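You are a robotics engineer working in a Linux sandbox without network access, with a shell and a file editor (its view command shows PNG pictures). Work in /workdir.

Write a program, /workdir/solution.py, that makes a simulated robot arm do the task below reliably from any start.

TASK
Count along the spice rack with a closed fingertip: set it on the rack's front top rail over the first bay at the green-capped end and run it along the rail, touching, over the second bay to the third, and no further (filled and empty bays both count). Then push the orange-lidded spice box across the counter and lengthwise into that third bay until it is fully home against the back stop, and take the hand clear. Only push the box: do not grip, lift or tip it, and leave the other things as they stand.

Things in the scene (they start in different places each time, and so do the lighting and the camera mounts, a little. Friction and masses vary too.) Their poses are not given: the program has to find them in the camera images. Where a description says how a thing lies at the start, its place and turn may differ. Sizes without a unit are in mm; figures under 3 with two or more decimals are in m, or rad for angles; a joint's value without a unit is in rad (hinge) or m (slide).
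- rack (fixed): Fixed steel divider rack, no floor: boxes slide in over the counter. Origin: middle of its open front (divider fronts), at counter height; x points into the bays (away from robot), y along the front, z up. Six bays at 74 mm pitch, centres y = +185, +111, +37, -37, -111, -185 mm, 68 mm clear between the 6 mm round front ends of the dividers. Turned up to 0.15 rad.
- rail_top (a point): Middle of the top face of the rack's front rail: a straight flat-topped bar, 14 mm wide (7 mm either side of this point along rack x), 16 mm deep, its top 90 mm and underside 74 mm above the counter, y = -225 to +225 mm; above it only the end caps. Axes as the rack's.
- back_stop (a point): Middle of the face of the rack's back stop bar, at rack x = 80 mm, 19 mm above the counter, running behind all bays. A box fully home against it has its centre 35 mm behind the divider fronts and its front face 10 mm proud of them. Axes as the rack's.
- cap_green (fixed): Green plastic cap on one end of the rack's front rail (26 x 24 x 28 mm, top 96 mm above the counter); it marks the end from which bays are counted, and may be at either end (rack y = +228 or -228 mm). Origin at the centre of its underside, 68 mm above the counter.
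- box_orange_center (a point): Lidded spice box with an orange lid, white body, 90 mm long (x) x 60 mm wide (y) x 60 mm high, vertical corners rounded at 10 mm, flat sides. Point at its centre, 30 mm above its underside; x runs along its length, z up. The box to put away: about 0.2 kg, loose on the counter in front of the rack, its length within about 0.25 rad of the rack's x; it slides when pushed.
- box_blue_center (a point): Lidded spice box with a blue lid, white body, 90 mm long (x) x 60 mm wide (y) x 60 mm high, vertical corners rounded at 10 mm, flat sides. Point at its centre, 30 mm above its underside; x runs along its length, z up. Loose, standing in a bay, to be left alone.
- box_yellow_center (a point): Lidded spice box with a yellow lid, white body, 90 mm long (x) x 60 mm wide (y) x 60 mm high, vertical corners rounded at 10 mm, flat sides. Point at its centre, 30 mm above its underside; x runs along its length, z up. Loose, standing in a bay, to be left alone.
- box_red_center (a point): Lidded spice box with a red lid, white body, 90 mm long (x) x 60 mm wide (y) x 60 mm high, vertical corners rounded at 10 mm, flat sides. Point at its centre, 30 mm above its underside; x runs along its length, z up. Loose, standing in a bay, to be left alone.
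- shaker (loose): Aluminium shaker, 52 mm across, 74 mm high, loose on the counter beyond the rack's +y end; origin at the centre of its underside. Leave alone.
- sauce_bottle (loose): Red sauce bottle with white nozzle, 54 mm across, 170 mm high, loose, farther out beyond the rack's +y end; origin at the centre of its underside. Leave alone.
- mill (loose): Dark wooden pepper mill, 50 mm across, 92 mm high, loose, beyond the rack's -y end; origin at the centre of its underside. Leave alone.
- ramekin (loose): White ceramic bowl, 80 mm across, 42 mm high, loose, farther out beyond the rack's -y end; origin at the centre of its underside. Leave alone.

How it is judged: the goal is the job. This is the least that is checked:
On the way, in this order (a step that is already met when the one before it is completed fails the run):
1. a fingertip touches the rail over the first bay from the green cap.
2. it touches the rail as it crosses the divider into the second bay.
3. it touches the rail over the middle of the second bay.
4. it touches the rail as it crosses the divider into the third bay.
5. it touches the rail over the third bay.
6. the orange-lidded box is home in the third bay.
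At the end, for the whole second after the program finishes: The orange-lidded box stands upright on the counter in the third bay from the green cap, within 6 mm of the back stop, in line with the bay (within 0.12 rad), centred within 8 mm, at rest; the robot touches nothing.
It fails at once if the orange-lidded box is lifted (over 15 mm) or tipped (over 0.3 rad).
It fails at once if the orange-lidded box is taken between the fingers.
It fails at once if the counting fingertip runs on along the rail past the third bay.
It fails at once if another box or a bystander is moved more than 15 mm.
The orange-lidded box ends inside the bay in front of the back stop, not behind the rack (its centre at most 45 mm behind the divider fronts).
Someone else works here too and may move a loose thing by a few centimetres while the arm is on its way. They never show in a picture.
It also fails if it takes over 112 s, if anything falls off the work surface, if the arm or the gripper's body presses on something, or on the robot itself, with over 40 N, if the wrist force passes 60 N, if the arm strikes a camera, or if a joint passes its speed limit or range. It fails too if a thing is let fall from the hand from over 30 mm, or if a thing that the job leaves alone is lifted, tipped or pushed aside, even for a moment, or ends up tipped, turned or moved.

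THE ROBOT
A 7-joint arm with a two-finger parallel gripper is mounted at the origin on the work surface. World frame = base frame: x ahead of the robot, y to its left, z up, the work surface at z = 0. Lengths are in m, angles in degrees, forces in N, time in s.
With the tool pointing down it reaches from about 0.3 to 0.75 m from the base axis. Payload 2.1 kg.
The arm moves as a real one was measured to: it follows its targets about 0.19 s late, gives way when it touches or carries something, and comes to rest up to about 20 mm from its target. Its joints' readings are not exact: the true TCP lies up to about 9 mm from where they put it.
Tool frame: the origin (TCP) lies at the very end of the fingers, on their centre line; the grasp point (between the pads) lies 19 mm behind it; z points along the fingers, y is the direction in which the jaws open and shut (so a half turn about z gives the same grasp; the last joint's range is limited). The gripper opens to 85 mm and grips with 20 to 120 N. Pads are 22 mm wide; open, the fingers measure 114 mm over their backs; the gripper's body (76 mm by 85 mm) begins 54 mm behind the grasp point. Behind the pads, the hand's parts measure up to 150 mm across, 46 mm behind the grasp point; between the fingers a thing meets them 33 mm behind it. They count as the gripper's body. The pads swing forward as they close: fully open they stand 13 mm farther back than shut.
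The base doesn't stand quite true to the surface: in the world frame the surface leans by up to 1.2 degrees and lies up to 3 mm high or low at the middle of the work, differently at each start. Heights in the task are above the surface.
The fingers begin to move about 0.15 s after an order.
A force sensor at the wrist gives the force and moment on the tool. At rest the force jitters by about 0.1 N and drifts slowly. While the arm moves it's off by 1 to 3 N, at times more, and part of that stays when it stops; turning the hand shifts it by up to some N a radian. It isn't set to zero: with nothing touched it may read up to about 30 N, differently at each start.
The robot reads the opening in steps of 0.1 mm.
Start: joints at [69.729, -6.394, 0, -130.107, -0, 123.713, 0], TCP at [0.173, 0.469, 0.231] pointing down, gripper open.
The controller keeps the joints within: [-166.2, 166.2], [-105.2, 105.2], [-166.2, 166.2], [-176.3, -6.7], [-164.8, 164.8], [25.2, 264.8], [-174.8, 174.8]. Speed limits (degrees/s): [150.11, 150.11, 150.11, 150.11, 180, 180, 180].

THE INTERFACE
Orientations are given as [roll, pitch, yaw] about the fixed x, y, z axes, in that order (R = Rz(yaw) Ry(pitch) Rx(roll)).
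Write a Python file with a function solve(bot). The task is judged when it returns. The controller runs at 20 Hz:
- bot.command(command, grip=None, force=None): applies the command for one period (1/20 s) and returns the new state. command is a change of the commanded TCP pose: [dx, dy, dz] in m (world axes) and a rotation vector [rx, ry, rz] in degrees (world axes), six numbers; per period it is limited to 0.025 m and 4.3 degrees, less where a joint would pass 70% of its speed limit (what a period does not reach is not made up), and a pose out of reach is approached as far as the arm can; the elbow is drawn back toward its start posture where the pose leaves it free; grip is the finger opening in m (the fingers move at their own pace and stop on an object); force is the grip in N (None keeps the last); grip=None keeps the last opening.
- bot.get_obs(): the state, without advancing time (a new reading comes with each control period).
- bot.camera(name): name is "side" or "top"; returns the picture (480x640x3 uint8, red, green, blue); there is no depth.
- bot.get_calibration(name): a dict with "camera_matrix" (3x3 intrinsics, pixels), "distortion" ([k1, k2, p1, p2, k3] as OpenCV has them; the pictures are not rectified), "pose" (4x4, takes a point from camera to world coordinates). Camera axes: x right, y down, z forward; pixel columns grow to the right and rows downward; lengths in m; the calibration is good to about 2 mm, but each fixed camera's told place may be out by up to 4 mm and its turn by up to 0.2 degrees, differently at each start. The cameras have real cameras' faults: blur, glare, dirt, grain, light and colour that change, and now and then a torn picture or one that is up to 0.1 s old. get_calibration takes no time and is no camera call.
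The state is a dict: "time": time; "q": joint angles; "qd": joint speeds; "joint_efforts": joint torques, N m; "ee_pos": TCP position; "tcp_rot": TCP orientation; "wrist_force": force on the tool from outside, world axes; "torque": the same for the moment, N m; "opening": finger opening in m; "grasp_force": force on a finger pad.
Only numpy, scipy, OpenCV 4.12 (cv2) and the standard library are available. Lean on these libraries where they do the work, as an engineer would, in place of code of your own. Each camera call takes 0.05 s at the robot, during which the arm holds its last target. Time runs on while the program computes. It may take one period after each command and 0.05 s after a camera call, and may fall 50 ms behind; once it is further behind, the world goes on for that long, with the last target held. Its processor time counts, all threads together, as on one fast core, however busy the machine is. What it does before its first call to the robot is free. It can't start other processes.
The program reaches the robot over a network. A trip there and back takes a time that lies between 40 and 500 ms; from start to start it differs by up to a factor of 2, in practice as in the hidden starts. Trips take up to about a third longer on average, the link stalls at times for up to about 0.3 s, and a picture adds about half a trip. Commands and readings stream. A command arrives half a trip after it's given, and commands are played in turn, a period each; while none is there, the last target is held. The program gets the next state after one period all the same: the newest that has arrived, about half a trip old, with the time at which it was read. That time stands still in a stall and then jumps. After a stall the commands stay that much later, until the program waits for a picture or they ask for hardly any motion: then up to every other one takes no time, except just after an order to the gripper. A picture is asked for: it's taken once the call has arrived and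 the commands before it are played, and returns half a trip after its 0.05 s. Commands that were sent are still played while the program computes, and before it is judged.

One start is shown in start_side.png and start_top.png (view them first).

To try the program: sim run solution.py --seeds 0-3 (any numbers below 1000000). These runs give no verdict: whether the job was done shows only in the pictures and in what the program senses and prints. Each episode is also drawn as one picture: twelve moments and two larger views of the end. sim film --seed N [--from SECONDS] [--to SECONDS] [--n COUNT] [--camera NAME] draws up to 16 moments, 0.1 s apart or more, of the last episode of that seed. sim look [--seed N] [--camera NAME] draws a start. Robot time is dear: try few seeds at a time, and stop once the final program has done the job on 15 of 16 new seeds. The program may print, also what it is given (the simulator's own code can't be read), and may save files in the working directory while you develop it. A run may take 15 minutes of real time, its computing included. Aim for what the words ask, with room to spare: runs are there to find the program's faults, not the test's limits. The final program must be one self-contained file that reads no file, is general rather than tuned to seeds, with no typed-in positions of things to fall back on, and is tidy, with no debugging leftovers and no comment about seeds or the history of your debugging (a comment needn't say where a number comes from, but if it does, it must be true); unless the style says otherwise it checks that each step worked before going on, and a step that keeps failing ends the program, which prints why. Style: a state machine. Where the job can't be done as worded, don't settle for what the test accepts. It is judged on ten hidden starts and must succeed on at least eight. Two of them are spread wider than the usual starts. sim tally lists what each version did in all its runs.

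View /workdir/start_side.png

View /workdir/start_top.png

```bash
cd /workdir; ls -la; sim --help; sim run --help; sim look --help; sim film --help; nproc; python3 -V
```

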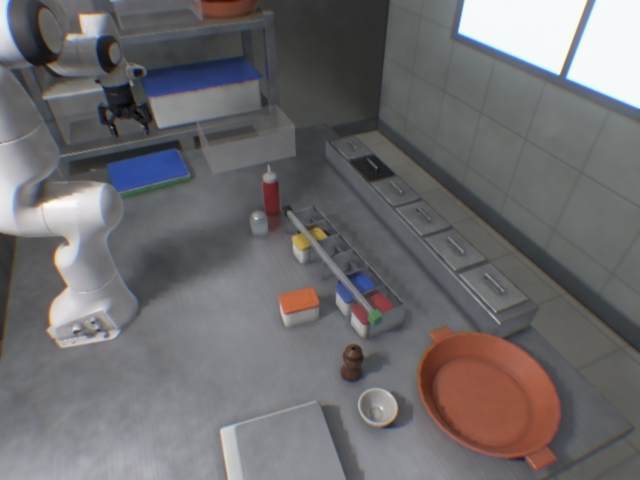

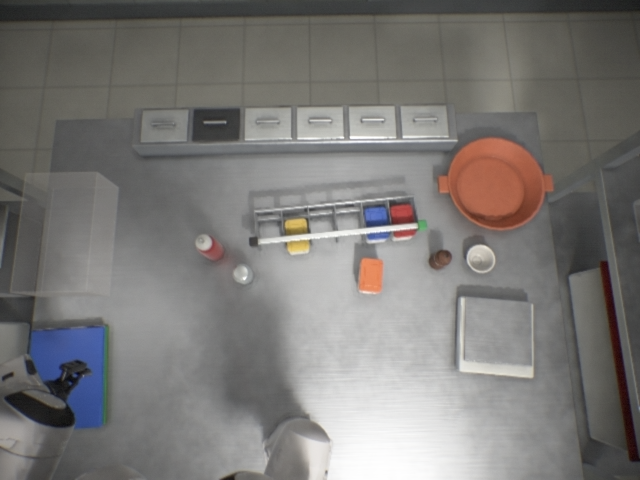

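```text
total 660
drwxr-xr-x  3 agent agent   4096 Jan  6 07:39 .
drwxr-xr-x 23 root  root    4096 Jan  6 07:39 ..
drwxr-xr-x  2 agent agent   4096 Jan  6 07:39 pics
-rw-r--r--  1 agent agent 339106 Jan  1  1970 start_side.png
-rw-r--r--  1 agent agent 321467 Jan  1  1970 start_top.png
usage: sim [-h] {run,look,film,tally} ...

positional arguments:
  {run,look,film,tally}

options:
  -h, --help            show this help message and exit
usage: sim run [-h] [--seeds SEEDS] [--film] program

positional arguments:
  program

options:
  -h, --help     show this help message and exit
  --seeds SEEDS
  --film
usage: sim look [-h] [--seed SEED] [--camera CAMERA]

options:
  -h, --help       show this help message and exit
  --seed SEED
  --camera CAMERA
usage: sim film [-h] [--seed SEED] [--from START] [--to STOP] [--n N]
                [--camera CAMERA]

options:
  -h, --help       show this help message and exit
  --seed SEED
  --from START
  --to STOP
  --n N
  --camera CAMERA
4
Python 3.13.15
```

```bash
cd /workdir; mkdir -p data; cat > grab.py <<'E'
import numpy as np, cv2, pickle, time, os
def solve(bot):
    o=bot.get_obs(); 
    d={'obs':o,'cal':{n:bot.get_calibration(n) for n in('side','top')},'img':{'side':[],'top':[]}}
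    for i in range(4):
        for n in('side','top'):
            d['img'][n].append(bot.camera(n))
    print(o, d['cal'], bot.get_obs()['time'])
    k=len(os.listdir('/workdir/data'))
    pickle.dump(d,open('/workdir/data/g%d_%d.pkl'%(k,os.getpid()),'wb'))
E
time sim run grab.py --seeds 0; ls data pics; sim tally
```

```text
seed 0: ran (4.97 s)
  peaks (forces smoothed over 0.04 s; joint_speed as a share of its limit): {'wrist_N': 0.03, 'joint_speed': 0.0}
  printed:
    {'time': 0.0, 'q': array([ 6.97279634e+01, -6.04985112e+00,  1.90714686e-03, -1.30073092e+02,
           -5.25914367e-04,  1.23715250e+02,  1.87350111e-03]), 'qd': array([-0.1197272 , -0.03454289, -0.08841751,  0.00054823,  0.05781487,
            0.15257078,  0.02234141]), 'joint_efforts': array([ -0.11864041, -27.99106154,  -0.23763764,  23.24514213,
             0.6583851 ,   2.51579751,  -0.05940712]), 'ee_pos': array([0.17310478, 0.46870766, 0.22858375]), 'tcp_rot': array([179.99935304,   0.30799097,  69.72827725]), 'wrist_force': array([  3.37147448,   6.41883091, -10.74764105]), 'torque': array([ 0.15453294, -0.20699542, -0.07831359]), 'grasp_force': 0.0, 'opening': 0.08537600000000001} {'side': {'camera_matrix': array([[430.63,   0.  , 314.25],
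           [  0.  , 430.56, 244.6 ],
           [  0.  ,   0.  ,   1.  ]]), 'distortion': array([-0.04981,  0.05189, -0.00034,  0.00079, -0.01515]), 'pose': array([[ 0.90843993, -0.2915573 ,  0.29955173,  0.17841846],
           [-0.41773847, -0.60711709,  0.67594631, -0.86101647],
           [-0.01521411, -0.73919089, -0.67332411,  0.86327799],
           [ 0.        ,  0.        ,  0.        ,  1.        ]])}, 'top': {'camera_matrix': array([[434.11,   0.  , 315.58],
           [  0.  , 433.57, 241.48],
           [  0.  ,   0.  ,   1.  ]]), 'distortion': array([-0.05518,  0.06231, -0.00017,  0.00153, -0.02112]), 'pose': array([[ 0.02428906, -0.97946867,  0.20012786,  0.29080025],
           [-0.99967712, -0.02230223,  0.01217662, -0.08845963],
           [-0.00746332, -0.200359  , -0.97969412,  1.21508709],
           [ 0.        ,  0.        ,  0.        ,  1.        ]])}} 3.5417
1 run
data:
g0_863.pkl

pics:
version 1, grab.py: 1 runs, on seeds 0; peak wrist force 0 N, highest fall 0 mm, largest shift of a thing to be left alone 0 mm
The program as it stands hasn't run.

real	0m8.024s
user	0m0.020s
sys	0m0.008s
```

```bash
cd /workdir; for s in 1 2 3 4 5 6 7 8; do sim look --seed $s; done; ls pics; python3 -c "
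import pickle,cv2,numpy as np,glob
d=pickle.load(open(glob.glob('data/g0*')[0],'rb'))
t=d['img']['top'][0][150:330,200:480]; s=d['img']['side'][0][180:380,230:450]
cv2.imwrite('a.png',cv2.resize(t,None,fx=4.5,fy=4.5,interpolation=cv2.INTER_CUBIC)[...,::-1])
cv2.imwrite('b.png',cv2.resize(s,None,fx=5,fy=5,interpolation=cv2.INTER_CUBIC)[...,::-1])
"; python3 -c "import matplotlib; print('mpl')"; pip list 2>/dev/null
```

View /workdir/a.png

View /workdir/b.png

```text
picture: /workdir/pics/look_1.png
picture: /workdir/pics/look_2.png
picture: /workdir/pics/look_3.png
picture: /workdir/pics/look_4.png
picture: /workdir/pics/look_5.png
picture: /workdir/pics/look_6.png
picture: /workdir/pics/look_7.png
picture: /workdir/pics/look_8.png
look_1.png
look_2.png
look_3.png
look_4.png
look_5.png
look_6.png
look_7.png
look_8.png
Traceback (most recent call last):
  File "<string>", line 1, in <module>
    import matplotlib; print('mpl')
    ^^^^^^^^^^^^^^^^^
ModuleNotFoundError: No module named 'matplotlib'
```

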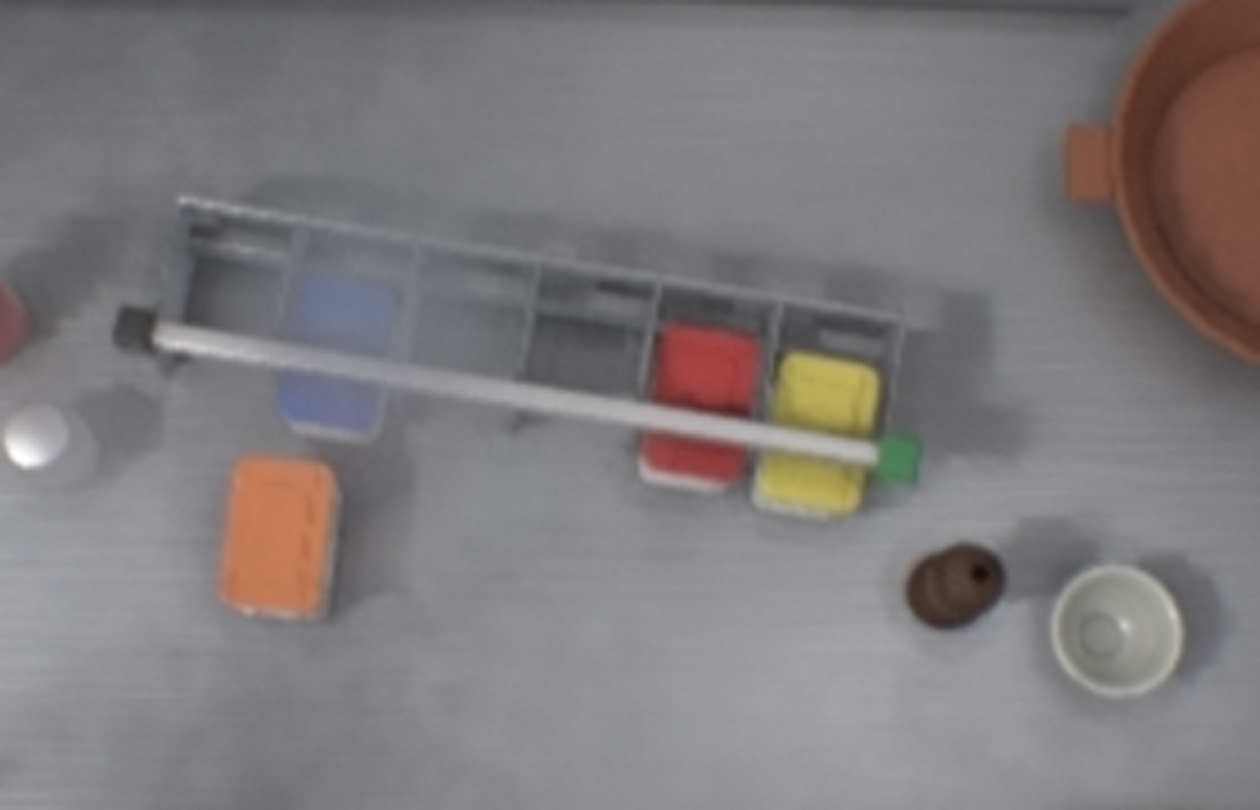

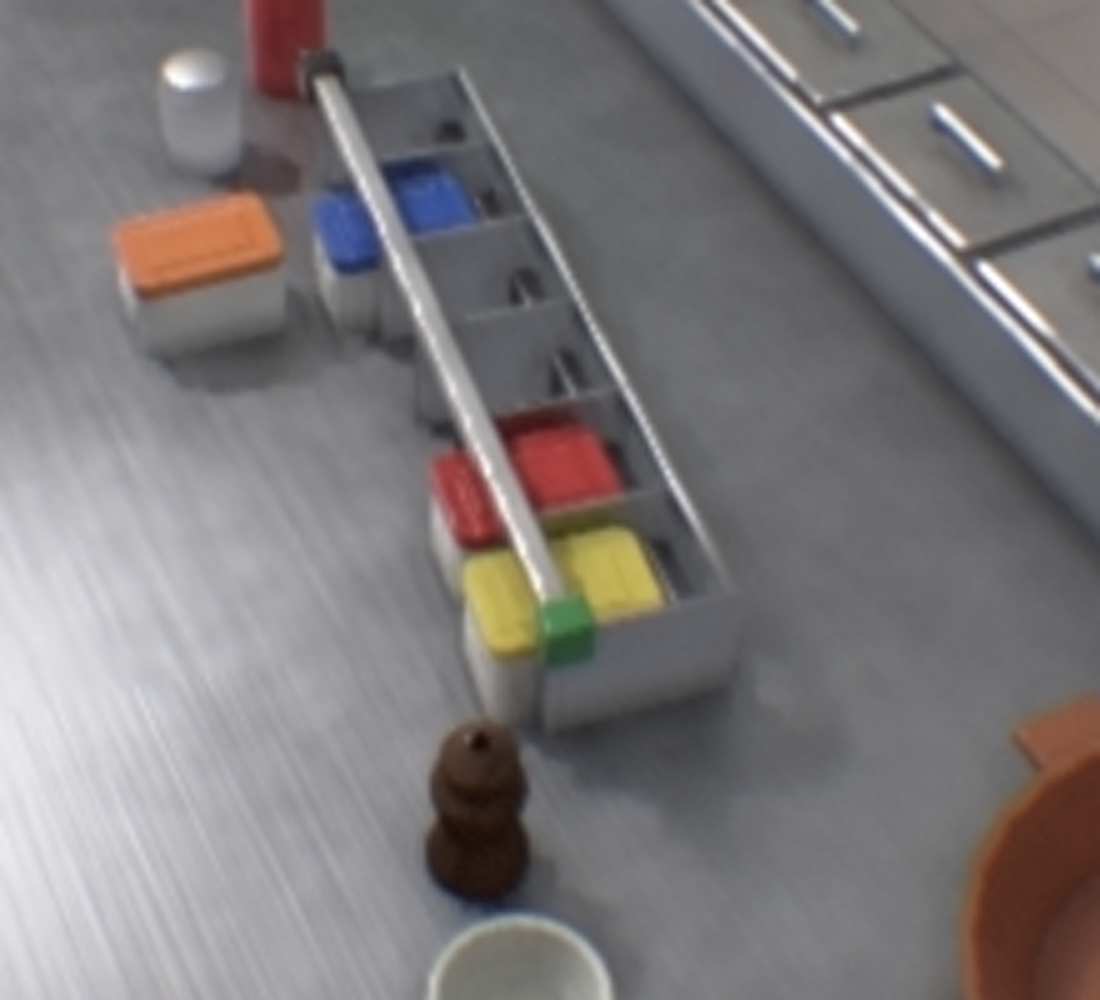

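```bash
cd /workdir; for s in 9 10 11 12 13 14 15 16; do sim look --seed $s >/dev/null; done; python3 -c "
import cv2,numpy as np
ims=[cv2.imread('pics/look_%d.png'%i) for i in range(1,17)]
print(ims[0].shape)
"
```

View /workdir/pics/look_1.png

```text
(480, 640, 3)
```

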